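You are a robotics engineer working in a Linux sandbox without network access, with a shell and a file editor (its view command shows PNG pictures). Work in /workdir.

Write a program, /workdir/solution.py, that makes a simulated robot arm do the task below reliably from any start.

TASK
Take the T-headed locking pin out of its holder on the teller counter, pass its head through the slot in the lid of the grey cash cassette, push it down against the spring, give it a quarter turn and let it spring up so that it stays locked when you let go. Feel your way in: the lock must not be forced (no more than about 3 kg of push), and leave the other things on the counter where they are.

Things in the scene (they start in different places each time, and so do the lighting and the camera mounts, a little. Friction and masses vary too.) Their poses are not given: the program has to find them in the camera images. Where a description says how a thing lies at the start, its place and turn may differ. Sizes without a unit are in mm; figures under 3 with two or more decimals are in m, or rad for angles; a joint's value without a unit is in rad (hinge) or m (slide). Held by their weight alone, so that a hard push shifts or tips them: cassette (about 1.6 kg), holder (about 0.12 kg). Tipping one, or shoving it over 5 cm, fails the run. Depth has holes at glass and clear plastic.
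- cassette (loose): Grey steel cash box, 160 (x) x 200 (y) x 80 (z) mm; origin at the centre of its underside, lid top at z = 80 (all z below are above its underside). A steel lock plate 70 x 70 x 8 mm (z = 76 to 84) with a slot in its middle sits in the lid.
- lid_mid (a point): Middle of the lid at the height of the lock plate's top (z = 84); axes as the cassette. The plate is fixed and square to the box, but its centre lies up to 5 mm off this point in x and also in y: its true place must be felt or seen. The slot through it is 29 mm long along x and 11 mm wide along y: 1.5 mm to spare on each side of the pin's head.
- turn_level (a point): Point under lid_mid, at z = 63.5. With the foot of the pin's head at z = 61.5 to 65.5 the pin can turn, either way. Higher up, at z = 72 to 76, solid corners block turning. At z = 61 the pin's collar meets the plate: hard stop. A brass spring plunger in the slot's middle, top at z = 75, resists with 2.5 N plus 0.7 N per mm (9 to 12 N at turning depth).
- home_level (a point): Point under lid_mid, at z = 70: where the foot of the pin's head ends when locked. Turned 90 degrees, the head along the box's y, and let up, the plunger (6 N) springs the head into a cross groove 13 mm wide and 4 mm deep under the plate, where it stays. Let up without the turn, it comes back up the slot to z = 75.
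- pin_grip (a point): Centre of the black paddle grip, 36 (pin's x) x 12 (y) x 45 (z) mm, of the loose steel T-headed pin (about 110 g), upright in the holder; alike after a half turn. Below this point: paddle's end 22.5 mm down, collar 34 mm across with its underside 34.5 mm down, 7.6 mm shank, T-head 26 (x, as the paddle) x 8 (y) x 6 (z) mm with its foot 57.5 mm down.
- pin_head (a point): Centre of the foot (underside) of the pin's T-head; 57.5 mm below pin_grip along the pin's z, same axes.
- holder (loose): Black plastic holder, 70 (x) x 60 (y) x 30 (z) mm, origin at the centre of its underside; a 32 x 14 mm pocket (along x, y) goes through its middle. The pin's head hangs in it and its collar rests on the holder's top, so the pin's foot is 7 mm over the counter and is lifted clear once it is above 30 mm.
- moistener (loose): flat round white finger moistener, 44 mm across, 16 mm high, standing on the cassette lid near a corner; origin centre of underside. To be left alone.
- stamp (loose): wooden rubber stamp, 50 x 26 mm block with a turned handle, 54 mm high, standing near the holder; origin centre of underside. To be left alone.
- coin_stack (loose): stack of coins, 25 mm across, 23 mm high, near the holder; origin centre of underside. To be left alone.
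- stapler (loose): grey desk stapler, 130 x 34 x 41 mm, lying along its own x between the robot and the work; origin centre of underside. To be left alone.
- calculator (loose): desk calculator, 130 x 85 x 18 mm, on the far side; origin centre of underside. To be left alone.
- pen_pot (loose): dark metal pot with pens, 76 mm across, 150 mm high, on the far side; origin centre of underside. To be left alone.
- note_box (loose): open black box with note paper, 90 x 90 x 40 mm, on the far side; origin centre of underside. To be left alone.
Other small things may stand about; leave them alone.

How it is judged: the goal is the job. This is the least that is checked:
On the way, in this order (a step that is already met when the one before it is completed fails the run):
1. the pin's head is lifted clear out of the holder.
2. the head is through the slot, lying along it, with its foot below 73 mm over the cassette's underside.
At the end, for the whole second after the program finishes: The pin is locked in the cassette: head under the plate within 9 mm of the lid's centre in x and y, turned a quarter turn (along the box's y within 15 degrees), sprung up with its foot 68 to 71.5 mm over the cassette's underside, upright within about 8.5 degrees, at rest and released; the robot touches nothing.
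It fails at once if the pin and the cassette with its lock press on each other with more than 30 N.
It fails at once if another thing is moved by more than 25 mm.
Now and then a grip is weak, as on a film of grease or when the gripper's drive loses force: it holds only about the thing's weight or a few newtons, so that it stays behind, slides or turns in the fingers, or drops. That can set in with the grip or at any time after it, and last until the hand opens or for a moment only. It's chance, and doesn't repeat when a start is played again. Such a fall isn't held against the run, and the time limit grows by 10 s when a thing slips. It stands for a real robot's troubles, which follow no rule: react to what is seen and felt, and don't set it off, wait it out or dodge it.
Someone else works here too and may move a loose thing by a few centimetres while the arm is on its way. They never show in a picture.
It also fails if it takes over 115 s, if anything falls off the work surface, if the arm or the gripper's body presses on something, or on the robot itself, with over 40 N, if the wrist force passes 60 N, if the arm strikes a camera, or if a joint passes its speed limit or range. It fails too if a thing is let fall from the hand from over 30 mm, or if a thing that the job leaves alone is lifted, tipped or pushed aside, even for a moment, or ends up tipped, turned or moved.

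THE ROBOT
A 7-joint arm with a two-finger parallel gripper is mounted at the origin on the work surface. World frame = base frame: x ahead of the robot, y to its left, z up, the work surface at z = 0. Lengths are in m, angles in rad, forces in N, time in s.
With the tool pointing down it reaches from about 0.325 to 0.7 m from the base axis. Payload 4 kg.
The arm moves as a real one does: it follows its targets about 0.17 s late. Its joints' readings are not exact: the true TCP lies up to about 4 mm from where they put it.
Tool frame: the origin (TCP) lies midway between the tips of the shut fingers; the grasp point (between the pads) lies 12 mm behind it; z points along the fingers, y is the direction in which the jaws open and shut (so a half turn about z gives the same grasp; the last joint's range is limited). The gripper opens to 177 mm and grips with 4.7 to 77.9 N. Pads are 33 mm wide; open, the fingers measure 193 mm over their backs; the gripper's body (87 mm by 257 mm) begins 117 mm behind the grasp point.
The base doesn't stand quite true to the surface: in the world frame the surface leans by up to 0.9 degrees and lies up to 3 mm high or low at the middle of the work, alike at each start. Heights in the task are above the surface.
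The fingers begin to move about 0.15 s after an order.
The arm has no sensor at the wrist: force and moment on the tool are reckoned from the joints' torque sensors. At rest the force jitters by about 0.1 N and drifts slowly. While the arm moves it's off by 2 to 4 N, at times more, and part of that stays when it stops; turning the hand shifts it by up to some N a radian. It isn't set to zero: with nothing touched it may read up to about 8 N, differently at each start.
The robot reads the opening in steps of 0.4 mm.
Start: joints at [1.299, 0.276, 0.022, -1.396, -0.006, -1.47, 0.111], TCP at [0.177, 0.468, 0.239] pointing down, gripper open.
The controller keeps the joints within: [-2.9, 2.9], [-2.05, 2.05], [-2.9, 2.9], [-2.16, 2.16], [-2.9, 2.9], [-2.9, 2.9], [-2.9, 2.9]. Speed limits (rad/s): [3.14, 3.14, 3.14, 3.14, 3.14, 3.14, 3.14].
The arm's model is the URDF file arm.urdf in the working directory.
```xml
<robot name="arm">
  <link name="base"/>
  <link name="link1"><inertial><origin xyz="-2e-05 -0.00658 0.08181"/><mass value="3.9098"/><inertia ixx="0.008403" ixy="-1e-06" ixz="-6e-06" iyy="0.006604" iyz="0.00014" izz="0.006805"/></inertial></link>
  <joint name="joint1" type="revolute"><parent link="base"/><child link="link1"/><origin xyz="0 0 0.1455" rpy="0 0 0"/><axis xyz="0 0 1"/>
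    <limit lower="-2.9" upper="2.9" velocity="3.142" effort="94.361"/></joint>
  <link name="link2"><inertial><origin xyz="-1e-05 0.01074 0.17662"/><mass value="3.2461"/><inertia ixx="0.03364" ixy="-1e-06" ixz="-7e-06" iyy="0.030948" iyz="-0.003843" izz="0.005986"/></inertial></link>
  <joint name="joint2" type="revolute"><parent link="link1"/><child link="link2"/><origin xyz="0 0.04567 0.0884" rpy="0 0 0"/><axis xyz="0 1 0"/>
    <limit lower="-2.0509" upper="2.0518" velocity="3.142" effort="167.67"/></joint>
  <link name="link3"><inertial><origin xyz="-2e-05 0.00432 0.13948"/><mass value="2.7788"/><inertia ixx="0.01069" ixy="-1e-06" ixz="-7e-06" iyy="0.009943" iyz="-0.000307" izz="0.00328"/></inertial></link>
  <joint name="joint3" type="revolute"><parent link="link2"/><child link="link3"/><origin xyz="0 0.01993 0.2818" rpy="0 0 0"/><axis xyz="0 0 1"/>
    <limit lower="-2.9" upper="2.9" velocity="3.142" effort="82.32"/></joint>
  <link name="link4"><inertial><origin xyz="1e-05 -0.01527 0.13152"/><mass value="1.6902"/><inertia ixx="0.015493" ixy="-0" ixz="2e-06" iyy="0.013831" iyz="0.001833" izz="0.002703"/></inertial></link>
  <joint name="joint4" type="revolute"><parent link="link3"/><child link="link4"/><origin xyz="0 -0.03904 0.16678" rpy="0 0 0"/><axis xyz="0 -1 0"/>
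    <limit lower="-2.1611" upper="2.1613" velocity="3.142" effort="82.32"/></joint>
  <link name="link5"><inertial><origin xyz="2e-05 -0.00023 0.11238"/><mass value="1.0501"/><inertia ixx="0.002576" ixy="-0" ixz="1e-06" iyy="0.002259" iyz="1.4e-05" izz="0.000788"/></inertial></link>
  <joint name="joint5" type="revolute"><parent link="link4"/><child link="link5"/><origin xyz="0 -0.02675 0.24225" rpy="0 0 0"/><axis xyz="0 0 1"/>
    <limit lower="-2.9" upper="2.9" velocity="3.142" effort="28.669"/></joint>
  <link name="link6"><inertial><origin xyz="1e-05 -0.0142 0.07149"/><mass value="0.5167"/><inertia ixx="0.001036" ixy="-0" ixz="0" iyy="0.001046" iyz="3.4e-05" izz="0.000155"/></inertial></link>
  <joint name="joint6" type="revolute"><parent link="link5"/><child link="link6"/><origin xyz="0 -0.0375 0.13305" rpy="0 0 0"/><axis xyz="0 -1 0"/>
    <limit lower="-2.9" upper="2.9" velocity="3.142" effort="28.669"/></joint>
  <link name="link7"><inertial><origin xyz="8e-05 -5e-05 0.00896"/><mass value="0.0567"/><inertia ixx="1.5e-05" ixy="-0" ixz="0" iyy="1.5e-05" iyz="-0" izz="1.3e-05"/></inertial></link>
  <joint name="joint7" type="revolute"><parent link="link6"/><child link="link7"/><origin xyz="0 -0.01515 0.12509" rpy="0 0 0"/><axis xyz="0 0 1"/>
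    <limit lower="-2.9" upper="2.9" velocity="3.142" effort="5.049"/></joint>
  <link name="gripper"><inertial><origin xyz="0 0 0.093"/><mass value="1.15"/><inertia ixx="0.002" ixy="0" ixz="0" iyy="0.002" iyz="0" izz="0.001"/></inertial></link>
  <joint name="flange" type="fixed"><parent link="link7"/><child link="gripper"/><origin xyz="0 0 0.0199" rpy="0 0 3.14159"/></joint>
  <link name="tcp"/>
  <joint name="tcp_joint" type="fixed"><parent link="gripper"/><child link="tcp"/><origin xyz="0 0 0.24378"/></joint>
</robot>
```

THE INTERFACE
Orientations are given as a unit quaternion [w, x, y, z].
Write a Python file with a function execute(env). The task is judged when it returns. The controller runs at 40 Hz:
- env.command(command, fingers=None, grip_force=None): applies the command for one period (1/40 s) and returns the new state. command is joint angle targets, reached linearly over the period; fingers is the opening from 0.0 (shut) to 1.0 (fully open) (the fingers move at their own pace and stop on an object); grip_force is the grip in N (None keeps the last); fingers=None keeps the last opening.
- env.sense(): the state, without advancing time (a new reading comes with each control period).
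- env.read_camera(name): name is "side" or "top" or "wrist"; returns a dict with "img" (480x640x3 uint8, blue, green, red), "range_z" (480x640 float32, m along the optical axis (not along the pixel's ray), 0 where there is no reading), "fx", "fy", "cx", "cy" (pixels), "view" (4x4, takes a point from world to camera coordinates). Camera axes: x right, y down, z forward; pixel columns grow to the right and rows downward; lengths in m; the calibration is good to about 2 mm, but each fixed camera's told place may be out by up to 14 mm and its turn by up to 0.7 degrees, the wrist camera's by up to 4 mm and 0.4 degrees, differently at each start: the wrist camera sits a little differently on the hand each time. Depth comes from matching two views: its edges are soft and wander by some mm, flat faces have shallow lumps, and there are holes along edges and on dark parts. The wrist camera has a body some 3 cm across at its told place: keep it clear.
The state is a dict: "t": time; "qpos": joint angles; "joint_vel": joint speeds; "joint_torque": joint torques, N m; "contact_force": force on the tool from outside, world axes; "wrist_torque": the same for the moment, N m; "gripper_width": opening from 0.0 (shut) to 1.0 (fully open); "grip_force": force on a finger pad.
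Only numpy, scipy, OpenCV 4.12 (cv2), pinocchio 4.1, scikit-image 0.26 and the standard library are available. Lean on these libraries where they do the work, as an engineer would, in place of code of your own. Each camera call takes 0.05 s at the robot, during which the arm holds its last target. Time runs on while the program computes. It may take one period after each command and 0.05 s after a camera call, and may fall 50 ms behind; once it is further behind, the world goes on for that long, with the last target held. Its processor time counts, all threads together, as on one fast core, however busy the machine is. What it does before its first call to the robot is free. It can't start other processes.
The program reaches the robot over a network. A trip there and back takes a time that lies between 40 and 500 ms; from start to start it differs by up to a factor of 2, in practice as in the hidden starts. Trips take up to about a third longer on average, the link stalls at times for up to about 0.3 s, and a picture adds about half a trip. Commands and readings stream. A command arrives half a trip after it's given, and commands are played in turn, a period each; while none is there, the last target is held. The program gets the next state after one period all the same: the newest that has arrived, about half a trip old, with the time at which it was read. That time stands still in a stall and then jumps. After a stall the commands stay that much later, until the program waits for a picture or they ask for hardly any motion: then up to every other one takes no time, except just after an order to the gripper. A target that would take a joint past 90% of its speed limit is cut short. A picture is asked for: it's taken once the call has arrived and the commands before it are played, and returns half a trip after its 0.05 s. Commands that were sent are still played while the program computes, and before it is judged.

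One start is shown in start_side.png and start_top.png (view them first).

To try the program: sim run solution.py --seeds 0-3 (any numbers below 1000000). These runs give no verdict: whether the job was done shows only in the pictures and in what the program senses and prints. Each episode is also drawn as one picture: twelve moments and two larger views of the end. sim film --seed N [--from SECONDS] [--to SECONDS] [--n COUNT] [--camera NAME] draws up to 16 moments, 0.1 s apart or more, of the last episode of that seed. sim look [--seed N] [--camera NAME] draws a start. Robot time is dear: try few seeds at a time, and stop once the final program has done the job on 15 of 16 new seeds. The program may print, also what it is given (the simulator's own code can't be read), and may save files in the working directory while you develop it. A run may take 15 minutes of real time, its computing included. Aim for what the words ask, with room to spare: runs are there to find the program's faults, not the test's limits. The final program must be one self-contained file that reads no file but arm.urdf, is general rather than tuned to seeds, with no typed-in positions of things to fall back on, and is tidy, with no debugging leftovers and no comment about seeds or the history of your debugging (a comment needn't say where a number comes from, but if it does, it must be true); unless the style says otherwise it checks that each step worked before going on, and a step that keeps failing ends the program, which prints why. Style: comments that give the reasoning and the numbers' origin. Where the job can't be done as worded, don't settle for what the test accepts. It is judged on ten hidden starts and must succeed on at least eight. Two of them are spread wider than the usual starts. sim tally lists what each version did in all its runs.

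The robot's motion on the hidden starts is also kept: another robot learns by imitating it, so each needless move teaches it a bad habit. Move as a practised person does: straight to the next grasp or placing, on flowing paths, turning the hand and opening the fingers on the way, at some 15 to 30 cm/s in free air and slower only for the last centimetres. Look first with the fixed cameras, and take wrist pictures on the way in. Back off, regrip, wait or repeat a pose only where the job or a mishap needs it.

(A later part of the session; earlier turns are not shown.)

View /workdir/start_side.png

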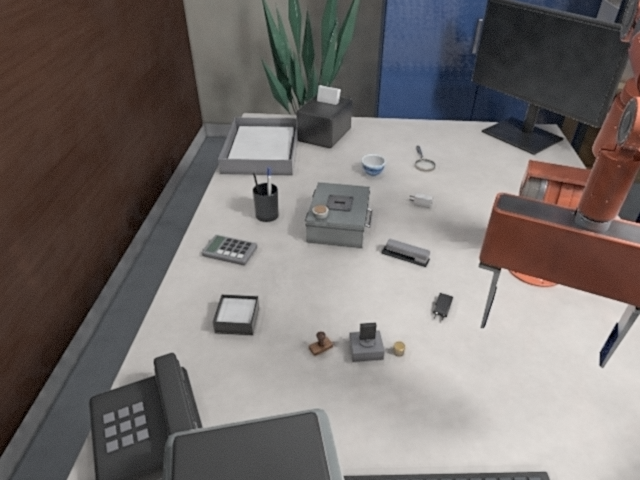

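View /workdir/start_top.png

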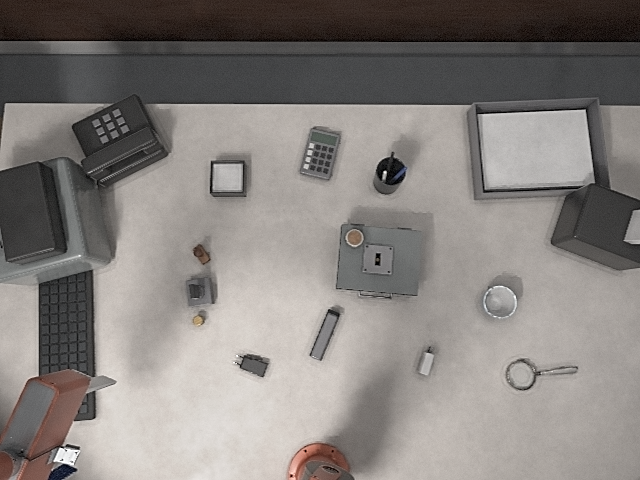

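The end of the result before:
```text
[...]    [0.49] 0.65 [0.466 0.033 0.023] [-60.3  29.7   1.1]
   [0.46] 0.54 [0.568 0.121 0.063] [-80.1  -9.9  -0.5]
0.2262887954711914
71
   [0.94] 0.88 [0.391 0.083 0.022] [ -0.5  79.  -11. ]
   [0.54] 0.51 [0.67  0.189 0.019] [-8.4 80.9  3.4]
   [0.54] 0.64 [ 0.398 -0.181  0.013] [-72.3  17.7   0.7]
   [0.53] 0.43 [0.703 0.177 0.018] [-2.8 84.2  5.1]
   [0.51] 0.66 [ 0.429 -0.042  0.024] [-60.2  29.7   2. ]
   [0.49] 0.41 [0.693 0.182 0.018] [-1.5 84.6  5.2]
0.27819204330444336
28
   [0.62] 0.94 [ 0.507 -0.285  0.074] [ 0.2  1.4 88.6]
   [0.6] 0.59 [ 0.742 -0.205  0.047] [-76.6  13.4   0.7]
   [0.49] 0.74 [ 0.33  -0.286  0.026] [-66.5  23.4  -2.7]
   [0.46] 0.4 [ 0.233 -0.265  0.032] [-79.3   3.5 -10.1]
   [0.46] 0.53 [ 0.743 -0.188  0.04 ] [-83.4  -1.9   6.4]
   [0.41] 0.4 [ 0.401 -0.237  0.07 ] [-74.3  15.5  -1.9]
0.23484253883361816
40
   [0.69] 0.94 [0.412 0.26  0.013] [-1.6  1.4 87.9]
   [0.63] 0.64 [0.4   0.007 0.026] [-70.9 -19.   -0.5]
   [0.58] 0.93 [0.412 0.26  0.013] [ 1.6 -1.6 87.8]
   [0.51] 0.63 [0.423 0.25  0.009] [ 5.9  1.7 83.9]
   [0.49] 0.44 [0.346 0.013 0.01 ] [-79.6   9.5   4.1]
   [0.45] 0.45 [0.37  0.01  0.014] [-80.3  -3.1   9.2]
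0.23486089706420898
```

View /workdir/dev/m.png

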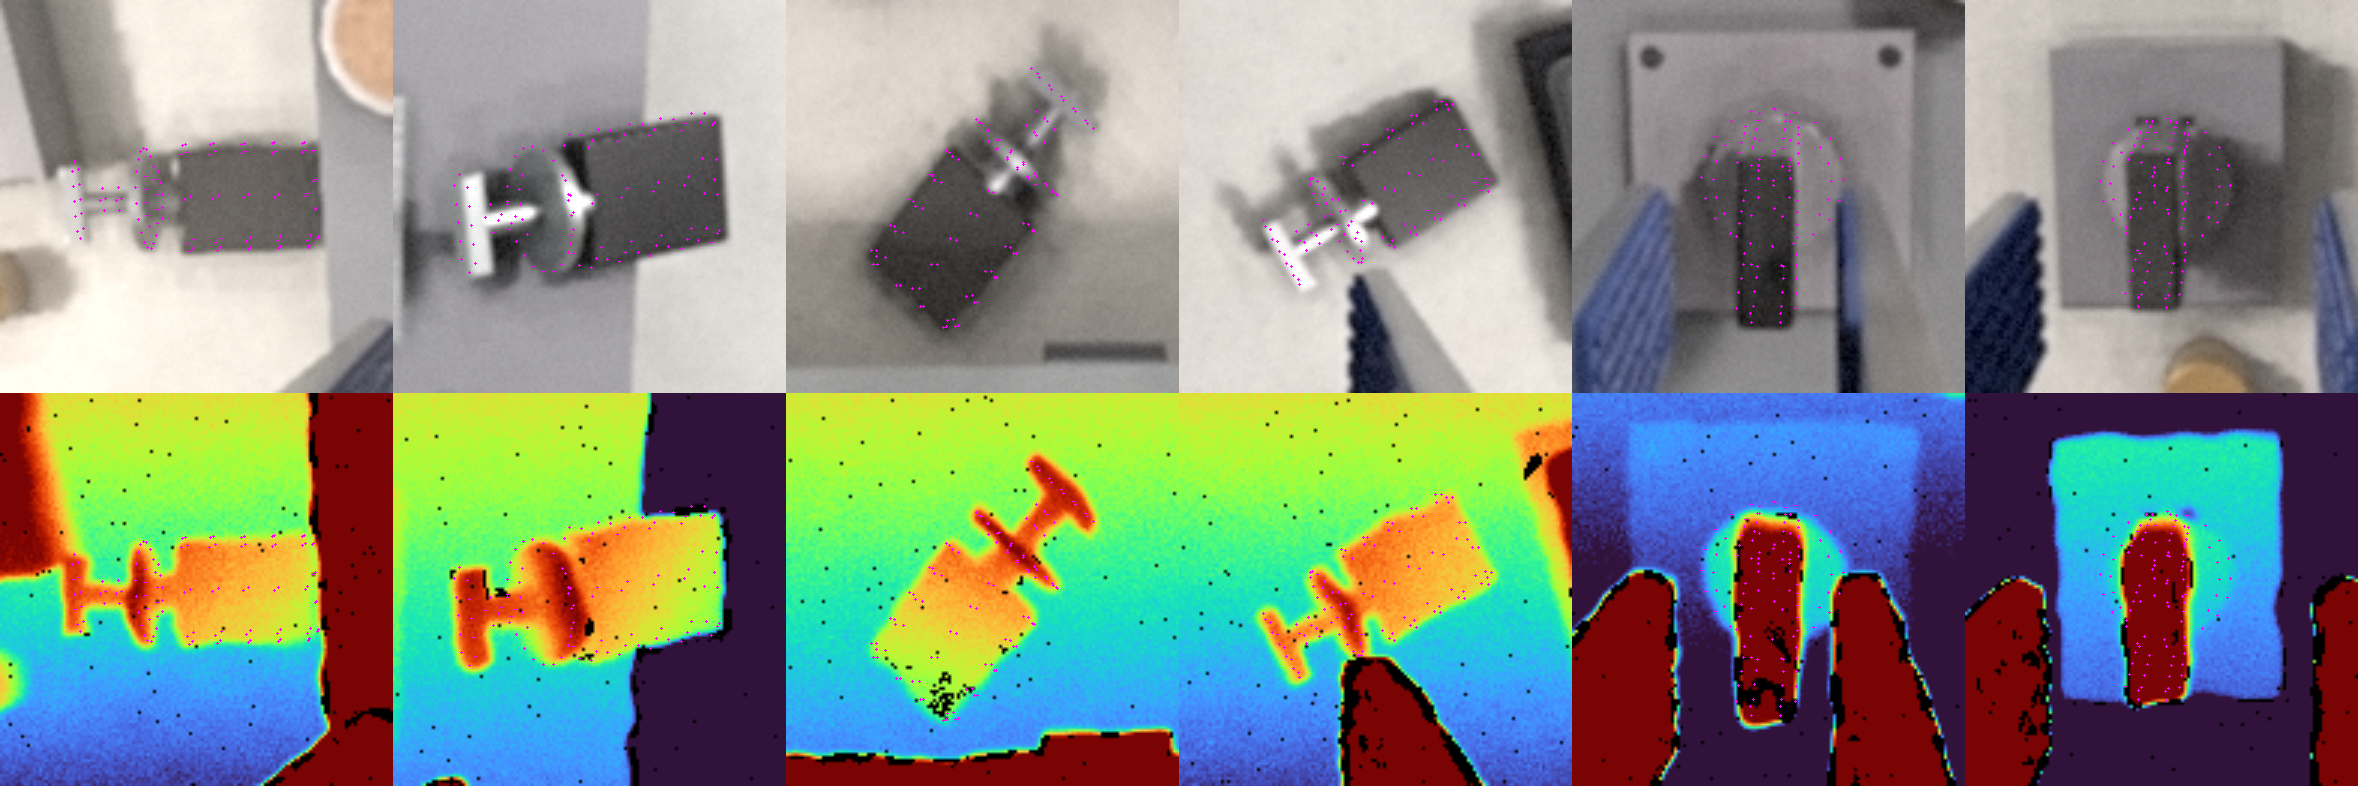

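```bash
cd /workdir; cp solution.py dev/v1.py; python3 - <<'E'
s=open('solution.py').read()
head=s[:s.index("# ------------------------------------------------------------------------------------ the arm")]
head=head.replace('''readings and of the camera mounts drop out. The push into the lock is made by feel.

Frames are 4x4 matrices in the world, z up from the counter unless said otherwise:
  pin     origin at the foot of the head, x along the head and the paddle
  plate   origin in the middle of the lock plate's top, x along the slot
  held    the pin's frame, given in the tool frame
''','''readings and of the camera mounts drop out. The push into the lock is made by feel. After a
slip the pin is looked for and gripped anew; one that lies on its side is first stood in its
holder again.

Frames are 4x4 matrices:
  pin     origin at the foot of the head, x along the head and the paddle, z towards the paddle
  plate   origin in the middle of the lock plate's top, x along the slot, z up
  pocket  origin in the middle of the holder's top, x along the pocket, z up
  held    the pin's frame, given in the tool frame
''')
head=head.replace('''PIN_FOOT_IN_HOLDER = 7 * MM
''','''SEAT_LEVEL = -23 * MM     # of the foot under the holder's top when the collar rests there
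''').replace("PIN_FOOT_IN_HOLDER","HOLDER_TOP + SEAT_LEVEL")
head=head.replace('''LEAST_REACH =''','''SEARCH_HEIGHT = 0.24      # the same with a pin held crosswise, and for a wide view
LEAST_REACH =''')
head=head.replace("LOOK_OVER_PLATE = 45 * MM  # foot over the plate: as far as the pin can slide and still be held","LOOK_OVER_HOLE = 45 * MM  # foot over plate or holder: as far as the pin can slide and be held")
head=head.replace('''# Feel. Against a hard stop the arm gives way like a spring of 6 to 9 N/mm (measured on the
# plate). News of a contact is half a second old before the arm can answer it, so the push is
# bounded by how far the target may run ahead of the measured position.
''','''# Feel. Against a hard stop the arm gives way like a spring, by about 9 N/mm when pressed on
# the plate. News of a contact is half a second old before the arm can answer it, so the push
# is kept under 30 N by bounding how far the target may run ahead of the measured position.
''')
head=head.replace('''TRIES = 4
''','''# Joint friction in contact: on reversing, the shoulder stays behind its target by twice its
# friction over its stiffness (15 N m over 2300 N m/rad, from its torque readings).
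LOST_MOTION = 6.5e-3      # rad

MOST_TILT = np.radians(4)  # in the fingers; more would bring the collar's rim onto the plate
TRIES = 4
''')
head=head.replace('''def distance(A, B):''','''def blend(A, B, share):
    """The frame a share of the way from A to B."""
    turn = pinocchio.log3(B[:3, :3] @ A[:3, :3].T)
    return frame(A[:3, 3] + share * (B - A)[:3, 3], pinocchio.exp3(share * turn) @ A[:3, :3])


def distance(A, B):''')
head=head.replace('''GRASP = shift(z=COLLAR_TOP + TIP_GAP) @ DOWN  # the tool in the pin's frame
''','''HALF_TURN = spin("z", np.pi)
GRASP = shift(z=COLLAR_TOP + TIP_GAP) @ DOWN  # the tool in the pin's frame
OVER_PIN = shift(z=PIN_LENGTH + LOOK_OVER_PIN) @ DOWN


def pointing_down(x, y, yaw):
    """A tool pose high over the counter."""
    return shift(x, y, SEARCH_HEIGHT) @ spin("z", yaw) @ DOWN
''')
head=head.replace('''def at_height(T, z):
    return frame((T[0, 3], T[1, 3], z), T[:3, :3])


''','')
head=head.replace('''def find_held_pin(picture, tool):''','''def find_pocket(picture, expected):
    """The pocket's frame, from the top of the empty holder."""
    counter = picture.counter()
    cloud = picture.cloud(counter)
    top = np.abs(cloud[..., 2] - HOLDER_TOP) < 3 * MM
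    for centre, length, width, direction, points in patches(top, cloud, 5):
        if abs(length - 69 * MM) < 8 * MM and abs(width - 59 * MM) < 8 * MM:
            guess = (counter @ shift(*centre, np.median(points[:, 2]))
                     @ spin("z", nearest_angle(direction, yaw_of(expected), np.pi / 2)))
            if distance(guess, expected) < 0.07:
                return fit_edges(picture, HOLDER_EDGES, guess, hidden_by=12 * MM)
    return None


def find_held_pin(picture, tool):''')
head+='''# ------------------------------------------------------------------------ seeing a fallen pin

def pin_surface():
    """Points on the pin and in the air just beside it: places, normals, and which are on it.

    An air point lies in the plane of a face and has its normal, so that face can't hide it."""
    skin, air = [], []
    for side in (1, -1):
        wide, narrow, up = (0, side, 0), (side, 0, 0), (0, 0, 1)
        for z in (38, 47, 57, 67, 77):  # the paddle's sides
            skin += [(x, 6 * side, z, *wide) for x in (-15, 0, 15)]
            skin += [(18 * side, y, z, *narrow) for y in (-3, 3)]
            air += [(x, 6 * side, z, *wide) for x in (-22, 22)]
            air += [(18 * side, y, z, *narrow) for y in (-10, 10)]
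        air += [(x, 6 * side, 84, *wide) for x in (-13, 0, 13)]
        air += [(18 * side, y, 84, *narrow) for y in (-3, 3)]
        skin += [(x, 3 * side, 80, *up) for x in (-15, -5, 5, 15)]  # its top
        air += [(x, 10 * side, 80, *up) for x in (-12, 0, 12)] + [(22 * side, 0, 80, *up)]
        skin += [(x, 4 * side, 3, *wide) for x in (-10, -5, 0, 5, 10)]  # the head
        skin += [(13 * side, 0, 3, *narrow)]
        air += [(x, 4 * side, -4, *wide) for x in (-8, 0, 8)] + [(13 * side, 0, -4, *narrow)]
        for z in (11, 16):  # the shank
            skin += [(0, 3.8 * side, z, *wide), (3.8 * side, 0, z, *narrow)]
            air += [(x, 3.8 * side, z, *wide) for x in (-9, 9)]
            air += [(3.8 * side, y, z, *narrow) for y in (-9, 9)]
    for angle in np.radians(np.arange(0, 360, 18)):  # the collar
        c, s = np.cos(angle), np.sin(angle)
        skin.append((17 * c, 17 * s, 25, c, s, 0))
        air.append((17 * c, 17 * s, 18, c, s, 0))
        if abs(s) > 0.7:
            skin.append((14 * c, 14 * s, COLLAR_TOP / MM, 0, 0, 1))
    rows = np.array(skin + air)
    return rows[:, :3] * MM, rows[:, 3:], np.arange(len(rows)) < len(skin)


PIN_POINTS, PIN_NORMALS, ON_PIN = pin_surface()
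PADDLE = np.array([0, 0, 57.5 * MM])  # its middle, in the pin's frame
# Lying flat, on the collar's rim and the paddle's end, the head is raised by atan(11 / 53).
LYING_FLAT = spin("x", np.radians(90 + 11.7))
GOOD_MATCH = 0.78  # a pin in full view gave about 0.9, other things up to 0.74


def pin_match(picture, pins, tolerance):
    """How well each of a stack of pin frames explains the depth picture, from 0 to 1."""
    turns = pins[:, :3, :3].transpose(0, 2, 1)
    seen, depth = picture.sample(picture.depth, PIN_POINTS @ turns + pins[:, None, :3, 3])
    eye = np.einsum("ni,nji->nj", picture.pose[:3, 3] - pins[:, :3, 3], turns)
    facing = np.clip(eye / np.linalg.norm(eye, axis=1, keepdims=True) @ PIN_NORMALS.T - 0.3, 0, 1)
    beyond = seen - depth
    fits = np.where(ON_PIN, 1 / (1 + (beyond / tolerance) ** 2), np.clip(beyond / (5 * MM), 0, 1))
    skin, air = ((fits * facing * part).sum(1) / ((facing * part).sum(1) + 1e-6)
                 for part in (ON_PIN, ~ON_PIN))
    return skin * air


def refine_pin(picture, pin):
    """The best pin frame near a guess, and its match, by a shrinking random search."""
    random = np.random.default_rng(0)
    middle = shift(z=PIN_LENGTH / 2)
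    steps = np.tile(np.eye(4), (300, 1, 1))
    for size in 5 * MM * 0.85 ** np.arange(20):
        # The turns, in rad per m, move the pin's ends about as far as the shifts do.
        moves = random.normal(size=(300, 6)) * size * [1, 1, 1, 30, 30, 50]
        steps[:, :3, 3] = moves[:, :3]
        steps[:, :3, :3] = Rotation.from_rotvec(moves[:, 3:]).as_matrix()
        scores = pin_match(picture, pin @ middle @ steps @ inv(middle), 1.5 * MM + size)
        best = moves[np.argsort(scores)[-15:]].mean(0)
        pin = pin @ middle @ frame(best[:3], pinocchio.exp3(best[3:])) @ inv(middle)
    return pin, pin_match(picture, pin[None], 2 * MM)[0]


def find_fallen_pin(picture, relief):
    """The likeliest pin frame, in any attitude, and its match.

    The highest point of a lying pin is its collar's rim, that of a standing one its paddle. So
    each crest in the picture that was not there at the start is tried as either."""
    cloud = picture.cloud(picture.counter())
    height = cloud[..., 2].copy()
    crest = ((cv2.morphologyEx(height, cv2.MORPH_TOPHAT, np.ones((15, 15))) > 5 * MM)
             & (height > cv2.dilate(height, np.ones((9, 9))) - 1.5 * MM)
             & (height > 0.025) & (height < 0.17))
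    crests = picture.cloud()[crest][height[crest] > relief.at(cloud[crest]) + 8 * MM]
    crests = crests[np.unique(np.round(crests / (5 * MM)), axis=0, return_index=True)[1]]
    rests = [spin("x", np.radians(lean)) @ LYING_FLAT @ shift(0, -17 * MM, -25 * MM)
             for lean in (-20, 0, 20)]
    rests += [spin("y", np.pi / 2) @ shift(17 * MM, 0, -25 * MM), shift(z=-PIN_LENGTH)]
    shapes = np.array([spin("z", yaw) @ rest for rest in rests
                       for yaw in np.radians(np.arange(0, 360, 15))])
    tried = []
    for point in crests:
        pins = shift(*point) @ shapes
        scores = pin_match(picture, pins, 5 * MM)
        tried.append((scores.max(), pins[scores.argmax()]))
    starts = []
    for _, pin in sorted(tried, key=lambda entry: -entry[0]):
        if len(starts) < 5 and all(distance(pin, other) > 12 * MM for other in starts):
            starts.append(pin)
    return max((refine_pin(picture, pin) for pin in starts), key=lambda found: found[1],
               default=(None, 0.0))


class Relief:
    """Heights over the counter on a grid, to keep the hand clear when it has to go low."""

    CELL, CORNER, SHAPE = 4 * MM, np.array([-0.2, -0.9]), (325, 450)

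    def __init__(self, points, counter):
        self.counter = counter
        self.heights = np.zeros(self.SHAPE, np.float32)
        self.add(points)

    def cells(self, points):
        index = ((points[:, :2] - self.CORNER) / self.CELL).astype(int)
        return tuple(np.clip(index, 0, np.subtract(self.SHAPE, 1)).T)

    def add(self, points):
        """Replace the cells that these points, in the counter's frame, fall in."""
        cells = self.cells(points)
        self.heights[cells] = 0
        # Anything lower than 6 mm is taken for a lump in the depth.
        np.maximum.at(self.heights, cells, np.where(points[:, 2] > 6 * MM, points[:, 2], 0))
        self.spread = {}

    def level_out(self, pin):
        """Take the pin off the map, down to what it rests on."""
        pin = inv(self.counter) @ pin
        box = np.mgrid[-22:23:2, -20:21:2, -4:85:2].reshape(3, -1).T * MM
        box = box[(np.abs(box[:, 1]) < 10 * MM) | (np.abs(box[:, 2] - 25 * MM) < 6 * MM)]
        lowest = apply(pin, PIN_POINTS[ON_PIN])[:, 2].min()
        np.minimum.at(self.heights, self.cells(apply(pin, box)), lowest if lowest > 6 * MM else 0)
        self.spread = {}

    def at(self, points, cells_around=0):
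        if cells_around not in self.spread:
            self.spread[cells_around] = ndimage.maximum_filter(self.heights, 2 * cells_around + 1)
        return self.spread[cells_around][self.cells(points)]

    def gap(self, points, cells_around):
        """The least height of some world points over the things below and beside them."""
        points = apply(inv(self.counter), points)
        return (points[:, 2] - self.at(points, cells_around)).min()

    def clears(self, tool, opening):
        half = opening / 2 / MM
        fingers = np.array(np.meshgrid(np.linspace(-17, 17, 5),
                                       np.outer([-1, 1], [half, half + 8]),
                                       [0, -10, -25, -45, -70, -100])).reshape(3, -1).T * MM
        return (self.gap(apply(tool, fingers), 1) > 0.5 * MM
                and self.gap(apply(tool, HAND_POINTS), 6) > 15 * MM)


# Behind the fingers, in the tool frame: the gripper's body, the camera, and the wrist.
HAND_POINTS = np.vstack([
    np.mgrid[-44:44:4j, -129:129:9j, -225:-129:4j].reshape(3, -1).T,
    np.mgrid[50:85:2j, -5:35:2j, -245:-205:2j].reshape(3, -1).T,
    np.mgrid[-55:55:4j, -55:55:4j, -440:-250:6j].reshape(3, -1).T]) * MM


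def side_grip(pin, lean, station):
    """A grip from above on a lying pin: the tool's pose, the width between the pads, and
    the pin's frame once the pads have rolled it square to themselves.

    The hand leans back over the paddle's end by `lean`, its camera towards the head, and takes
    the pin `station` from its foot."""
    axis = pin[:3, 2]
    across = np.cross([0, 0, 1], axis)
    across /= np.linalg.norm(across)
    flat = abs(across @ pin[:3, 0]) > abs(across @ pin[:3, 1])
    x = across if flat else np.cross(across, axis)
    pin = frame(pin[:3, 3], np.c_[x, np.cross(axis, x), axis])
    # The pads reach down past the paddle's middle, to 2.5 mm over what a pin lies on.
    reach = 8 * MM if flat else 14 * MM
    pad_corner = shift(x=FINGER_FRONT if lean else 0)
    tool = (shift(*apply(pin, np.array([0, 0, station])) - [0, 0, reach])
            @ spin("z", bearing_of(-axis)) @ spin("y", -lean) @ DOWN @ pad_corner)
    return tool, 36 * MM if flat else 12 * MM, pin


'''
tail='''# ------------------------------------------------------------------------------------ the arm

def eased(path, seconds, stop=None):
    """Yield a path's rows under a moving average, which rounds its corners and eases its start
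    and its end. When `stop` turns true the path ends there, just as gently."""
    weights = np.hanning(round(seconds / DT) + 2)[1:-1]
    last, tick = len(path) - 1, 1
    while tick < last + len(weights):
        recent = path[np.clip(tick - np.arange(len(weights)), 0, last)]
        yield np.average(recent, axis=0, weights=weights)
        if stop and stop():
            last = min(last, tick)
        tick += 1


class Arm:
    """Streams tool poses to the robot and keeps the newest state."""

    def __init__(self, env):
        urdf = os.path.join(os.path.dirname(os.path.abspath(__file__)), "arm.urdf")
        self.model = pinocchio.buildModelFromUrdf(urdf if os.path.exists(urdf) else "arm.urdf")
        self.data = self.model.createData()
        self.tcp = self.model.getFrameId("tcp")
        self.env = env
        self.state = env.sense()
        self.home = self.joints = np.array(self.state["qpos"], float)
        self.target = self.forward(self.joints)
        self.order = None

    def forward(self, joints):
        pinocchio.framesForwardKinematics(self.model, self.data, np.asarray(joints, float))
        return self.data.oMf[self.tcp].homogeneous.copy()

    def inverse(self, tool, joints):
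        """Joint angles near the given ones for a tool pose, or None if it is out of reach."""
        for _ in range(30):
            now = self.forward(joints)
            error = np.r_[tool[:3, 3] - now[:3, 3], pinocchio.log3(tool[:3, :3] @ now[:3, :3].T)]
            if np.abs(error).max() < 1e-5:
                within = np.abs(joints) < self.model.upperPositionLimit - 0.02
                return joints if within.all() else None
            J = pinocchio.computeFrameJacobian(self.model, self.data, joints, self.tcp,
                                               pinocchio.LOCAL_WORLD_ALIGNED)
            J[:, 2] = 0  # six joints are enough; with the third still, the elbow stays up
            change = J.T @ np.linalg.solve(J @ J.T + 1e-5 * np.eye(6), error)
            joints = joints + change * min(1, 0.3 / np.abs(change).max())
        return None

    def joints_for(self, tool):
        """Joint angles for a tool that points down, in the posture the arm started in."""
        guess = self.home.copy()
        guess[0] = bearing_of(tool[:3, 3])
        guess[6] = nearest_angle(guess[0] - yaw_of(tool), 0, 2 * np.pi)
        return self.inverse(tool, guess)

    @property
    def tool(self):
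        return self.forward(self.state["qpos"])

    @property
    def opening(self):
        return self.state["gripper_width"] * FULL_OPENING

    @property
    def force(self):
        """The upward force on the tool. Its zero is unknown, so only changes mean anything."""
        return self.state["contact_force"][2]

    def fingers(self, opening):
        """Order an opening; the order goes out with the next step."""
        self.order = opening / FULL_OPENING

    def send(self, joints):
        self.joints, self.target = joints, self.forward(joints)
        self.state = self.env.command(joints, fingers=self.order,
                                      grip_force=None if self.order is None else GRIP_FORCE)
        self.order = None

    def step(self, tool):
        joints = self.inverse(tool, self.joints)
        if joints is None:
            raise Failure(f"the arm can't reach {np.round(tool[:3, 3], 3)}")
        self.send(joints)

    def wait_for(self, condition, seconds):
        for _ in range(round(seconds / DT)):
            if condition():
                return True
            self.send(self.joints)
        return condition()

    def move(self, *legs, ease=0.4, about=np.eye(4), turn_speed=TURN_SPEED, stop=None):
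        """Run through legs of (tool pose, speed) in one flowing move; False if `stop` fired.

        The legs are straight for the frame `about`, which rides on the tool."""
        start = self.target @ about
        path = [np.r_[start[:3, 3], 0, 0, 0]]
        for tool, speed in legs:
            goal = tool @ about
            end = np.r_[goal[:3, 3], pinocchio.log3(goal[:3, :3] @ start[:3, :3].T)]
            change = end - path[-1]
            seconds = max(np.linalg.norm(change[:3]) / speed,
                          np.linalg.norm(change[3:]) / turn_speed)
            path.extend(np.linspace(path[-1], end, int(seconds / DT) + 2)[1:])
        stopped = False
        for row in eased(np.array(path), ease, lambda: stopped):
            self.step(frame(row[:3], pinocchio.exp3(row[3:]) @ start[:3, :3]) @ inv(about))
            stopped = stopped or bool(stop and stop())
        return not stopped

    def swing(self, tool):
        """Go from one high pose to another joint by joint, which suits turns of any size."""
        goal = self.joints_for(tool)
        if goal is None:
            raise Failure(f"the arm can't reach {np.round(tool[:3, 3], 3)}")
        seconds = max(np.linalg.norm((tool - self.target)[:3, 3]) / FREE_SPEED,
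                      np.abs(goal - self.joints).max() / TURN_SPEED)
        for joints in eased(np.linspace(self.joints, goal, int(seconds / DT) + 2), 0.5):
            self.send(joints)

    def route(self, goal, height, rise=None):
        """Legs to a goal over the things on the counter: up, straight across, and down."""
        start = self.target if rise is None else rise
        a, b = start[:3, 3], goal[:3, 3]
        length = max(distance(start, goal), 1e-6)
        # Heights at shares of the way. Climb and descent slope by 45 degrees, making one arch.
        stations = {max(1 - max(height - b[2], 0) / length, 0.5): height}
        if a[2] < height:
            stations[min((height - a[2]) / length, 0.5)] = height
        # A line that passes too near the base is bent outward.
        nearest = -np.dot(a[:2], (b - a)[:2]) / length ** 2
        if 0.1 < nearest < 0.9 and np.linalg.norm((a + nearest * (b - a))[:2]) < LEAST_REACH:
            stations[nearest] = max(height, a[2] + nearest * (b[2] - a[2]))
        legs = [] if rise is None else [(rise, SLOPE_SPEED)]
        for share, z in sorted(stations.items()):
            via = blend(start, goal, share)
            via[:3, 3] = *via[:2, 3] * max(1, LEAST_REACH / np.linalg.norm(via[:2, 3])), z
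            legs.append((via, FREE_SPEED))
        return legs + [(goal, SLOPE_SPEED)]

    def picture(self, name):
        shot = self.env.read_camera(name)
        self.state = self.env.sense()
        return Picture(shot)


# ------------------------------------------------------------------------------------ the job

class Job:
    def __init__(self, env):
        self.arm = Arm(env)
        self.mount = None         # the wrist camera in the tool frame, as it is told
        self.mount_error = None
        self.overview = None      # the top camera's first picture
        self.overview_error = np.zeros(3)
        self.relief = None
        self.pin = self.plate = self.pocket = None
        self.held = None          # None while the hand is empty
        self.turn = 0.0           # of the pin's head from the slot
        self.free_force = 0.0     # the force reading with nothing touched
        self.lost_at = None       # the tool's pose when the fingers were found empty

    def say(self, text):
        print(f"{self.arm.state['t']:5.1f} s  {text}")

    def look(self):
        """A wrist picture with the camera's mount put right, and the tool's pose in it."""
        picture = self.arm.picture("wrist")
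        tool = picture.pose @ inv(self.mount)
        if self.mount_error is None:
            self.mount_error = camera_error(picture.cloud(tool), self.arm.opening)
            print("   cam", np.round(self.mount_error * 1000, 2))  # DEV
        picture.pose = tool @ shift(*-self.mount_error) @ self.mount
        return picture, tool

    def pin_lost(self):
        if self.held is not None and self.arm.opening < 8 * MM:  # shut past the 12 mm paddle
            self.held, self.lost_at = None, self.arm.tool
        return self.held is None

    def check_grip(self):
        if self.pin_lost():
            raise Mishap("the pin slipped out of the fingers")

    def foot(self, hole, tool):
        """The place of the held pin's foot in the plate's or the pocket's frame."""
        return (inv(hole) @ tool @ self.held)[:3, 3]

    def tool_for(self, hole, level):
        """The tool pose that holds the pin on a hole's axis with its foot at a level."""
        return hole @ shift(z=level) @ inv(self.held)

    @property
    def lock(self):
        """The plate's frame, turned with the pin."""
        return self.plate @ spin("z", self.turn)

    # ---- fetching the pin

    def find_things(self):
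        # The arm is still at rest, so the joint readings and this picture belong together.
        self.mount = inv(self.arm.tool) @ inv(self.arm.env.read_camera("wrist")["view"])
        for _ in range(TRIES):
            self.overview = self.arm.picture("top")
            self.pin, self.plate = survey(self.overview)
            if self.pin is not None and self.plate is not None:
                self.pocket = self.pin @ shift(z=-SEAT_LEVEL)
                return
        raise Failure("the top camera does not show the pin in its holder and the cassette")

    def look_in_holder(self):
        """Come in over the holder, opening the fingers, and place the pin in it exactly."""
        arm = self.arm
        arm.fingers(GRASP_OPENING)
        self.pin = self.pocket @ shift(z=SEAT_LEVEL)
        for _ in range(TRIES):
            over = self.pin @ OVER_PIN
            if distance(arm.target, over) > 0.1:
                arm.move(*arm.route(over, TRAVEL_HEIGHT), ease=0.6)
            else:
                arm.move((over, SLOPE_SPEED))
            pin = find_upright_pin(self.look()[0], self.pin, HOLDER_TOP + SEAT_LEVEL, 4 * MM)
            if pin is None:
                break
            print("   pin off", np.round((inv(self.pin) @ pin)[:3, 3] * 1000, 1), np.round(np.degrees(yaw_of(inv(self.pin) @ pin)), 1), pin[:3, 3].round(3))  # DEV
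            self.pin, self.pocket = pin, pin @ shift(z=-SEAT_LEVEL)
            if distance(over, pin) < 45 * MM:  # near enough to go straight down on it
                return
        raise Mishap("the pin is not to be seen standing in its holder")

    def close_on(self, tool, width, *legs):
        """Move along the legs to a tool pose and shut the fingers on something so wide."""
        arm = self.arm
        rest = arm.force
        if not arm.move(*legs, (tool, NEAR_SPEED), stop=lambda: arm.force - rest > 12):
            raise Mishap("the fingers met something on the way down")
        # The order takes 0.15 s and the link's delay to act, by when the arm has arrived.
        arm.wait_for(lambda: np.linalg.norm((arm.tool - tool)[:3, 3]) < 12 * MM, 1.0)
        arm.fingers(0.0)
        arm.wait_for(lambda: arm.opening < width + 3 * MM and arm.state["grip_force"] > 1, 1.5)
        if abs(arm.opening - width) > 3 * MM:
            raise Mishap(f"the fingers shut to {arm.opening / MM:.0f} mm, not on the paddle")

    def grasp(self):
        """Come down on the standing pin and shut the fingers on its paddle."""
        lined_up = self.pin @ shift(z=PIN_LENGTH + 8 * MM) @ DOWN
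        self.close_on(self.pin @ GRASP, 12 * MM, (lined_up, NEAR_SPEED))
        self.held = inv(GRASP)
        self.say("pin gripped")

    def let_go(self, opening):
        width = self.arm.opening
        self.arm.fingers(opening)
        if not self.arm.wait_for(lambda: self.arm.opening > width + 4 * MM, 1.5):
            raise Failure("the fingers do not open")
        self.held = None

    def carry(self):
        """Draw the pin straight out of its holder and bring it over the lock."""
        arm = self.arm
        self.turn = 0.0
        over = self.tool_for(self.plate, LOOK_OVER_HOLE)
        # The head is out after 23 mm and over the stamp after 47; the rest is for the corner.
        clear = self.pin @ shift(z=80 * MM) @ GRASP

        def trouble():
            # Still over its holder, a weakly held pin is best put back. Later on the lock is
            # as good a place to make for, since the fingertips can push on the collar.
            weak = arm.state["grip_force"] < GRIP_FORCE / 4
            return self.pin_lost() or (weak and 30 * MM < arm.target[2, 3] - self.pin[2, 3] - 5 * MM
                                       and distance(arm.target, self.pin) < 40 * MM)

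        if not arm.move(*arm.route(over, over[2, 3] + 15 * MM, rise=clear), ease=0.5, stop=trouble):
            self.check_grip()
            raise Mishap("the grip has gone weak")

    # ---- the lock

    def look_at_held_pin(self):
        """Take a wrist picture and see in it how the pin sits in the fingers now."""
        picture, tool = self.look()
        self.check_grip()
        held = find_held_pin(picture, tool)
        if held is None:
            raise Mishap("the pin can't be made out between the fingers")
        # A small tilt is left alone, so that the quarter turn stays a turn of the last joint.
        self.held = held if abs(held[0, 2]) > MOST_TILT else frame(held[:3, 3], DOWN[:3, :3])
        return picture

    def check_upright(self):
        if abs(self.held[0, 2]) > MOST_TILT:
            raise Mishap("the pin has tilted in the fingers")

    def look_at_lock(self):
        """Place the plate and the pin's head in one and the same picture."""
        for _ in range(TRIES):
            plate = find_plate(self.look_at_held_pin(), self.plate)
            if plate is None:
                # The fingers hide part of the plate; from further back all of it shows.
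                self.plate = self.plate @ shift(x=-25 * MM)
            else:
                print("   plate off", np.round((inv(self.plate) @ plate)[:3, 3] * 1000, 1), np.round(np.degrees(yaw_of(inv(self.plate) @ plate)), 1), plate[:3, 3].round(4))  # DEV
                self.plate = plate
            self.check_upright()
            if plate is not None and distance(self.arm.target, plate) < 45 * MM:
                return
            self.arm.move((self.tool_for(self.plate, LOOK_OVER_HOLE), NEAR_SPEED))
        raise Failure("the lock plate can't be made out")

    def come_down_to(self, hole):
        """Line the head up with a hole on the way down, and slow down just over it."""
        self.free_force = self.arm.force
        self.arm.move((self.tool_for(hole, 16 * MM), NEAR_SPEED),
                      (self.tool_for(hole, 4 * MM), 0.05), ease=0.3)

    def feel_down(self, hole, goal, sprung):
        """Feel the foot down a hole to a level; False if it meets more than the lock's spring."""
        arm = self.arm
        level = self.foot(hole, arm.target)[2]
        speed, lowest, idle = 0.0, np.inf, 0.0
        while True:
            self.check_grip()
            x, y, z = self.foot(hole, arm.tool)
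            if z > 1.5 * MM:  # nothing is touched yet: follow the reading's drift
                self.free_force += 0.3 * (arm.force - self.free_force)
            excess = arm.force - self.free_force
            if sprung and z < PLUNGER_LEVEL + 1 * MM:
                excess -= 2.5 + 0.7 * (PLUNGER_LEVEL - z) / MM
            lowest, idle = (z, 0.0) if z < lowest - 0.2 * MM else (lowest, idle + DT)
            if excess > BLOCKED_FORCE or idle > 2.5:
                return False
            if z < goal + 1.4 * MM:  # the commands under way cover the rest
                return True

            floor = min(z, 0) - PUSH_LEAD
            if z > 0 and np.hypot(x, y) > 1 * MM + z / 4:
                floor = 2 * MM  # joint friction still holds the head off the hole's middle
            elif z < -2 * MM and excess < BLOCKED_FORCE / 2:
                # Past the slot's 1.5 mm chamfer nothing hard is left before the collar's stop.
                floor = min(floor, max(z - 2.5 * PUSH_LEAD, goal + 1.5 * MM))
            floor = max(floor, goal - 1 * MM)  # the spring holds the arm 1 mm short
            speed += 0.4 * (np.clip((level - floor) / 0.08, 0, 0.025) - speed)
            level -= speed * DT
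            arm.step(self.tool_for(hole, level))

    def push_home(self):
        """Push the head down to where it can turn; False if it is held up."""
        for _ in range(TRIES):
            went = self.feel_down(self.lock, TURN_LEVEL, sprung=True)
            # The pin may have slid in the fingers, and turning it in the slot would force it.
            self.look_at_held_pin()
            level = self.foot(self.lock, self.arm.tool)[2]
            print("   foot", went, np.round(self.foot(self.lock, self.arm.tool) * 1000, 2), self.arm.force - self.free_force)  # DEV
            self.check_upright()
            if level < TURN_LEVEL + 1.8 * MM:
                self.say(f"head through the slot, foot at {(level + PLATE_TOP) / MM:.1f} mm")
                return True
            if not went:
                break
        return False

    def insert(self):
        for _ in range(TRIES):
            self.look_at_lock()
            self.come_down_to(self.plate)
            if self.push_home():
                return
            self.say("the head is held up; lifting it to look again")
            self.arm.move((shift(z=20 * MM - self.foot(self.plate, self.arm.target)[2])
                           @ self.arm.target, 0.05))
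        raise Failure("the head does not go through the slot")

    def turn_and_let_go(self):
        arm = self.arm
        level = self.foot(self.lock, arm.target)[2]
        # Either way locks. From the slot, turn towards the middle of the last joint's range.
        self.turn = nearest_angle(np.pi / 2, self.turn + np.copysign(0.1, arm.joints[6]), np.pi)
        arm.move((self.tool_for(self.lock, level), NEAR_SPEED), about=self.held)
        if not arm.wait_for(lambda: abs(yaw_of(inv(self.lock) @ arm.tool)) < np.radians(12), 1.5):
            raise Failure("the pin does not turn")
        # This target lets the head rise into its groove but does not pull on the lid.
        rise = HOME_LEVEL + LOST_MOTION * np.linalg.norm(self.plate[:2, 3])
        arm.move((self.tool_for(self.lock, rise), 0.03), ease=0.25)
        arm.wait_for(lambda: self.foot(self.lock, arm.tool)[2] > HOME_LEVEL - 5 * MM, 0.5)
        print("   up", np.round(self.foot(self.lock, self.arm.tool) * 1000, 2), arm.force - self.free_force)  # DEV
        self.let_go(RELEASE_OPENING)
        self.pin = self.lock @ shift(z=HOME_LEVEL)
        arm.move((self.pin @ OVER_PIN, SLOPE_SPEED))

    def check_locked(self):
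        picture, self.lost_at = self.look()
        pin = find_upright_pin(picture, self.pin, PLATE_TOP + HOME_LEVEL, 9 * MM)
        plate = find_plate(picture, self.plate)
        if pin is None:
            raise Mishap("the pin is not standing in the lock")
        print("   plate2", None if plate is None else np.round((inv(self.plate) @ plate)[:3, 3] * 1000, 2))  # DEV
        seat = inv(self.plate if plate is None else plate) @ pin
        turn = abs(np.degrees(nearest_angle(yaw_of(seat), 0, np.pi)))
        self.say(f"pin let go: foot at {(seat[2, 3] + PLATE_TOP) / MM:.1f} mm, turned {turn:.0f}"
                 f" degrees, paddle {np.hypot(*seat[:2, 3]) / MM:.1f} mm off the slot's middle")
        if abs(seat[2, 3] - HOME_LEVEL) > 1.5 * MM or turn < 78:
            raise Mishap("the pin is not locked")

    # ---- after a mishap

    def go_up(self):
        """Rise straight out from among the things and bring the hand upright."""
        arm = self.arm
        up = shift(z=max(SEARCH_HEIGHT - 50 * MM - arm.target[2, 3], 0)) @ arm.target
        upright = pointing_down(*arm.target[:2, 3], bearing_of(arm.target[:3, 1]) + np.pi / 2)
        arm.move((up, SLOPE_SPEED), (upright, SLOPE_SPEED), turn_speed=TILT_SPEED)

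    def way_down(self, tool):
        """Poses from high over a low, perhaps leaning, tool pose down to it."""
        high = pointing_down(*tool[:2, 3], bearing_of(tool[:3, 1]) + np.pi / 2)
        return [high, shift(z=max(SEARCH_HEIGHT - 50 * MM - tool[2, 3], 0)) @ tool, tool]

    def go_down(self, tool):
        high, *rest = self.way_down(tool)
        self.arm.swing(high)
        self.arm.move(*((pose, SLOPE_SPEED) for pose in rest), turn_speed=TILT_SPEED)

    def is_open(self, poses, opening):
        """Whether the arm can pass through these poses, the first a high one, touching nothing."""
        if not self.relief.clears(poses[-1], opening):
            return False
        joints = self.arm.joints_for(poses[0])
        for start, end in zip(poses, poses[1:]):
            for share in np.linspace(0, 1, 9)[1:]:
                tool = blend(start, end, share)
                if joints is None or not self.relief.clears(tool, opening):
                    return False
                before, joints = joints, self.arm.inverse(tool, joints)
                # Keep off the limits, the stretched elbow and the wrist's singular pose, and
                # don't fold the wide gripper back against the forearm.
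                if (joints is None or np.abs(joints - before).max() > 0.3 or abs(joints[6]) > 2.8
                        or not 0.45 < abs(joints[3]) < 2.1 or not 0.3 < abs(joints[5]) < 2.2):
                    return False
        return True

    def map_counter(self, picture):
        """Bring the relief up to date with a wrist picture taken from high up."""
        counter = picture.counter()
        if self.relief is None:
            points = self.overview.cloud(self.overview.counter())[self.overview.valid]
            self.relief = Relief(points + self.overview_error * [1, 1, 0], counter)
            self.relief.level_out(self.pocket @ shift(z=SEAT_LEVEL))
        self.relief.counter = counter

    def search(self):
        """Look for the pin from above: first where it was lost, then round about."""
        arm = self.arm
        arm.fingers(GRASP_OPENING)
        self.go_up()
        lost = (arm.target if self.lost_at is None else self.lost_at)[:2, 3]
        spots = [lost + offset for offset in ((0, 0), (-0.13, 0), (0, 0.16), (0, -0.16), (0.13, 0))]
        spots += [self.pocket[:2, 3], self.plate[:2, 3]]
        looks = 0
        while spots and looks < 10:
            looks += 1
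            # Seen from 3 cm further back, a spot is clear of the fingers in the picture.
            spot = spots.pop(0)
            spot = spot * np.clip(np.linalg.norm(spot) - 0.03, LEAST_REACH, 0.66) / np.linalg.norm(spot)
            arm.swing(pointing_down(*spot, bearing_of(spot)))
            picture, tool = self.look()
            self.map_counter(picture)
            pin, match = find_fallen_pin(picture, self.relief)
            print("   search", spot.round(3), match, None if pin is None else pin[:3, 3].round(3))  # DEV
            if match > GOOD_MATCH:
                hand = ndimage.maximum_filter(picture.cloud(tool)[..., 2] < 0.02, 13)
                self.pin, self.seen = pin, picture.cloud(self.relief.counter)[picture.valid & ~hand]
                return picture
            if match > 0.6 and distance(pin, tool) > 0.06:  # perhaps half hidden: look closer
                spots.insert(0, apply(pin, PADDLE)[:2])
        raise Failure("the pin is nowhere to be seen")

    def look_closely(self, pin):
        pin, match = refine_pin(self.look()[0], pin)
        print("   close", match, pin[:3, 3].round(4), np.degrees(np.arcsin(pin[2, :3])).round(1))  # DEV
        if match < 0.6:
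            raise Mishap("the pin is not where it was seen")
        return pin

    def way_to_grip(self, tool):
        return self.way_down(tool @ shift(z=-45 * MM)) + [tool]

    def pick_up(self, lean, station, turned):
        """Take the lying pin with a side grip, and lift it."""
        self.arm.fingers(side_grip(self.pin, lean, station)[1] + SIDE_PLAY)
        self.go_down(self.way_to_grip(side_grip(self.pin, lean, station)[0] @ turned)[-2])
        # The arm's errors change with its posture, so the pin is placed again from here.
        tool, width, pin = side_grip(self.look_closely(self.pin), lean, station)
        tool = tool @ turned
        self.close_on(tool, width, (tool @ shift(z=-30 * MM), NEAR_SPEED))
        self.held, self.lost_at = inv(tool) @ pin, tool
        self.go_up()
        self.check_grip()

    def open_pocket(self, held, opening):
        """The pocket's frame, either way round, that a pin held like this can be brought to."""
        for pocket in (self.pocket, self.pocket @ HALF_TURN):
            over, seated = (pocket @ shift(z=z) @ inv(held) for z in (LOOK_OVER_HOLE, SEAT_LEVEL))
            if self.is_open(self.way_down(over) + [seated, seated @ shift(z=-60 * MM)], opening):
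                return pocket
        return None

    def righting_grip(self, pin):
        """A lean at which a lying pin can be both picked up and stood in the holder, or None.

        The pin has to come up by 100 degrees. The hand can't lie flat near the counter, so it
        leans by half of that to pick the pin up, and by the rest the other way to set it down."""
        for lean in np.radians([48, 55, 40]):
            tool, width, square = side_grip(pin, lean, PADDLE[2])
            if (self.is_open(self.way_to_grip(tool), width + SIDE_PLAY)
                    and self.open_pocket(inv(tool) @ square, width + SIDE_PLAY) is not None):
                return lean
        return None

    def lay_in_the_open(self):
        """Move a lying pin to the nearest place and heading at which it can be righted."""
        grips = [(station, turned) for station in np.array([55, 46, 37, 28]) * MM
                 for turned in (np.eye(4), HALF_TURN)]
        for station, turned in grips:
            tool, width, square = side_grip(self.pin, 0, station)
            tool = tool @ turned
            if self.is_open(self.way_to_grip(tool), width + SIDE_PLAY):
                break
        else:
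            raise Failure("the fingers can't get at the pin where it lies")

        rest = LYING_FLAT if width > 20 * MM else spin("y", np.pi / 2)
        rest = spin("z", -bearing_of(rest[:3, 2])) @ rest @ shift(*-PADDLE)
        rest = shift(z=-apply(rest, PIN_POINTS[ON_PIN])[:, 2].min()) @ rest
        spots = np.mgrid[0.3:0.66:0.03, -0.4:0.4:0.03, 0:1].reshape(3, -1).T
        spots = spots[self.relief.at(spots, 13) == 0]  # nothing within 5 cm
        spots = spots[np.argsort(np.linalg.norm(spots - self.pin[:3, 3], axis=1))]
        for spot in spots:
            for heading in np.radians([90, -90, 60, -60, 120, -120]):
                pin = (self.relief.counter @ shift(*spot)
                       @ spin("z", bearing_of(spot) + heading) @ rest)
                down = shift(z=3 * MM) @ side_grip(pin, 0, station)[0] @ turned
                if (self.righting_grip(pin) is not None
                        and self.is_open(self.way_down(down), width + SIDE_PLAY)):
                    self.pick_up(0, station, turned)
                    # Whatever way it hangs, its lowest point is let go 3 mm over the counter.
                    hanging = inv(self.relief.counter) @ down @ self.held
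                    down = shift(z=3 * MM - apply(hanging, PIN_POINTS[ON_PIN])[:, 2].min()) @ down
                    self.go_down(shift(z=25 * MM) @ down)
                    self.arm.move((down, 0.05))
                    self.check_grip()
                    self.let_go(width + SIDE_PLAY)
                    self.arm.move((shift(z=45 * MM) @ down, NEAR_SPEED))
                    self.pin = self.look_closely(pin)
                    self.go_up()
                    return
        raise Failure("there is no room to stand the pin up")

    def put_back(self, look):
        """Stand the held pin in the holder; the hand is over it, and `look` renews `held`."""
        arm = self.arm
        width = arm.opening
        for _ in range(TRIES):
            pocket = find_pocket(look(), self.pocket)
            print("   pocket", None if pocket is None else np.round((inv(self.pocket) @ pocket)[:3, 3] * 1000, 1))  # DEV
            if pocket is not None:
                self.pocket = pocket
            self.come_down_to(self.pocket)
            if self.feel_down(self.pocket, SEAT_LEVEL + 3 * MM, sprung=False):
                self.let_go(width + SIDE_PLAY)
                self.pocket = self.pocket @ spin("z", nearest_angle(
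                    0, bearing_of(self.pocket[:3, 3]) - yaw_of(self.pocket), np.pi))
                arm.move((arm.target @ shift(z=-60 * MM), NEAR_SPEED))
                self.say("pin stood in its holder")
                return
            arm.move((self.tool_for(self.pocket, LOOK_OVER_HOLE), NEAR_SPEED))
        raise Failure("the pin does not go back into its holder")

    def look_at_side_grip(self):
        """Like look_at_held_pin, for a pin that was picked up lying."""
        picture, tool = self.look()
        self.check_grip()
        pin, match = refine_pin(picture, tool @ self.held)
        seen = inv(self.held) @ inv(tool) @ pin
        print("   side", match, np.round(seen[:3, 3] * 1000, 1), np.degrees(pinocchio.log3(seen[:3, :3])).round(1))  # DEV
        if match > 0.4:  # the fingers hide a good part of it
            # The pads leave it only slides in their plane and a turn about the jaws' axis.
            held = inv(tool) @ pin
            tilt = pinocchio.log3(held[:3, :3] @ self.held[:3, :3].T)[1]
            self.held = frame(held[:3, 3] * [1, 0, 1], (spin("y", tilt) @ self.held)[:3, :3])
        return picture

    def stand_up(self):
        """Bring a lying pin upright into its holder."""
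        if self.righting_grip(self.pin) is None:
            self.lay_in_the_open()
        lean = self.righting_grip(self.pin)
        if lean is None:
            raise Mishap("the pin did not stay as it was laid")
        tool, width, square = side_grip(self.pin, lean, PADDLE[2])
        self.pocket = self.open_pocket(inv(tool) @ square, width + SIDE_PLAY)
        self.pick_up(lean, PADDLE[2], np.eye(4))
        self.go_down(self.tool_for(self.pocket, LOOK_OVER_HOLE))
        self.put_back(self.look_at_side_grip)
        self.go_up()
        self.arm.fingers(GRASP_OPENING)
        self.arm.swing(pointing_down(*self.pocket[:2, 3], yaw_of(self.pocket)))

    def regain(self):
        """Get a good grip on the pin again, wherever it is; True if it stands in the lock."""
        arm = self.arm
        if not self.pin_lost():
            if self.turn:
                raise Failure("the pin is stuck in the lock, part turned")
            over = self.tool_for(self.pocket, LOOK_OVER_HOLE)
            if distance(arm.target, over) > 0.1:
                # Straight up first: the head may be in the slot.
                height = self.tool_for(self.plate, LOOK_OVER_HOLE + 15 * MM)[2, 3]
                up = shift(z=max(height - arm.target[2, 3], 0)) @ arm.target
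                arm.move(*arm.route(over, height, rise=up))
            else:
                arm.move((over, SLOPE_SPEED))
            self.put_back(self.look_at_held_pin)
        elif self.lost_at is None or distance(self.lost_at, self.pocket) > 30 * MM:
            picture = self.search()
            plate = find_plate(picture, self.plate)
            if plate is not None:
                self.plate = plate
            if self.pin[2, 2] > 0.8:  # standing
                self.pin = self.pin @ spin("z", nearest_angle(
                    0, bearing_of(self.pin[:3, 3]) - yaw_of(self.pin), np.pi))
                self.go_down(self.pin @ OVER_PIN)
                self.pin = self.look_closely(self.pin)
                self.grasp()
                return distance(self.pin, self.plate) < 15 * MM and self.pin[2, 3] < self.plate[2, 3]
            self.say("the pin is lying on its side")
            self.relief.add(self.seen)
            self.relief.level_out(self.pin)
            self.stand_up()
        self.lost_at = None
        self.look_in_holder()
        self.grasp()
        return False

    # ---- the whole

    def fetch(self):
        """The first grip on the pin, which also shows how far out the top camera is."""
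        rough = self.pin
        self.look_in_holder()
        # Its error is much the same all over the counter, and under 3 cm unless the pin moved.
        if distance(rough, self.pin) < 30 * MM:
            self.overview_error = (self.pin - rough)[:3, 3]
            self.plate = shift(*self.overview_error) @ self.plate
        self.grasp()
        return False

    def resume_in_lock(self):
        """Straighten a pin that was gripped standing in the lock, and push it down again."""
        seat = inv(self.plate) @ self.pin
        self.turn = yaw_of(seat)
        if abs(nearest_angle(self.turn, 0, np.pi)) < np.radians(10):  # still in the slot
            self.plate = self.plate @ spin("z", nearest_angle(0, self.turn, np.pi))
            self.turn = 0.0
        self.free_force = self.arm.force - 3  # the spring will come on top of the pin's weight
        self.arm.move((self.tool_for(self.lock, seat[2, 3]), 0.02), about=self.held, turn_speed=0.3)
        if not self.push_home():
            raise Mishap("the head is held up in the lock")

    def run(self):
        self.find_things()
        get_pin = self.fetch
        for _ in range(TRIES + 2):
            try:
                if get_pin():
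                    self.resume_in_lock()
                else:
                    self.carry()
                    self.insert()
                self.turn_and_let_go()
                self.check_locked()
                self.say("locked")
                return
            except Mishap as mishap:
                self.say(mishap)
                get_pin = self.regain
        raise Failure("too many mishaps")


def execute(env):
    job = Job(env)
    try:
        job.run()
    except (Failure, Mishap) as reason:
        job.say(f"giving up: {reason}")
'''
head=head.replace("NEAR_SPEED = 0.10\n","SLOPE_SPEED = 0.18        # rising from and sinking towards things\nNEAR_SPEED = 0.10\n").replace("TRAVEL_HEIGHT =","TILT_SPEED = 0.6          # rad/s; tilting swings the wrist, 0.39 m behind the fingertips\nTRAVEL_HEIGHT =")
head=head.replace("# The fingertips stop","SIDE_PLAY = 14 * MM       # over the paddle's width, for a lying pin among other things\n# The fingertips stop")
open('solution.py','w').write(head+tail)
E
cd dev; cat > plan.py <<'E'
import sys; sys.path.insert(0,'/workdir')
from solution import *
import pickle,time
np.set_printoptions(precision=3,suppress=True)
for k in (11,12,13,14):
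    log,pics=pickle.load(open(f'r_{k}.pkl','rb'))
    class E:
        def sense(s): return log[0][2]
    j=Job(E()); j.overview=Picture(pics[1][3]); pin,j.plate=survey(j.overview)
    p2=find_upright_pin(Picture(pics[2][3]),pin,.007,.004); j.overview_error=(p2-pin)[:3,3]; j.pocket=p2@shift(z=.023)
    p=Picture(pics[-2][3]); t=time.time(); j.map_counter(p); j.pin,m=find_fallen_pin(p,j.relief); print(k,m,j.pin[:3,3],time.time()-t)
    hand=ndimage.maximum_filter(p.depth<.25,13); j.relief.add(p.cloud(j.relief.counter)[p.valid&~hand]); j.relief.level_out(j.pin)
    cv2.imwrite(f'rel{k}.png',cv2.applyColorMap(np.clip(j.relief.heights[::-1,::-1]/.2*255,0,255).astype('u1'),cv2.COLORMAP_TURBO))
    for lean in (40,48,55):
        tool,w,sq=side_grip(j.pin,np.radians(lean),PADDLE[2]); o=j.open_pocket(inv(tool)@sq,w+SIDE_PLAY); print('  ',lean,j.is_open(j.way_to_grip(tool),w+SIDE_PLAY),None if o is None else np.degrees(yaw_of(o)))
    def pu(*a): print('  pick',a[:2],sys._getframe(1).f_locals['spot'],sys._getframe(1).f_locals['heading']); raise Mishap('ok')
    j.pick_up=pu; t=time.time()
    try: j.lay_in_the_open()
    except Exception as e: print('  ',repr(e),time.time()-t)
cv2.imwrite('m.png',cv2.resize(np.vstack([np.hstack([cv2.imread(f'rel{k}.png') for k in ks]) for ks in((11,12),(13,14))]),None,fx=2,fy=2,interpolation=0))
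E
cp ../arm.urdf . ; OMP_NUM_THREADS=1 python3 plan.py
```

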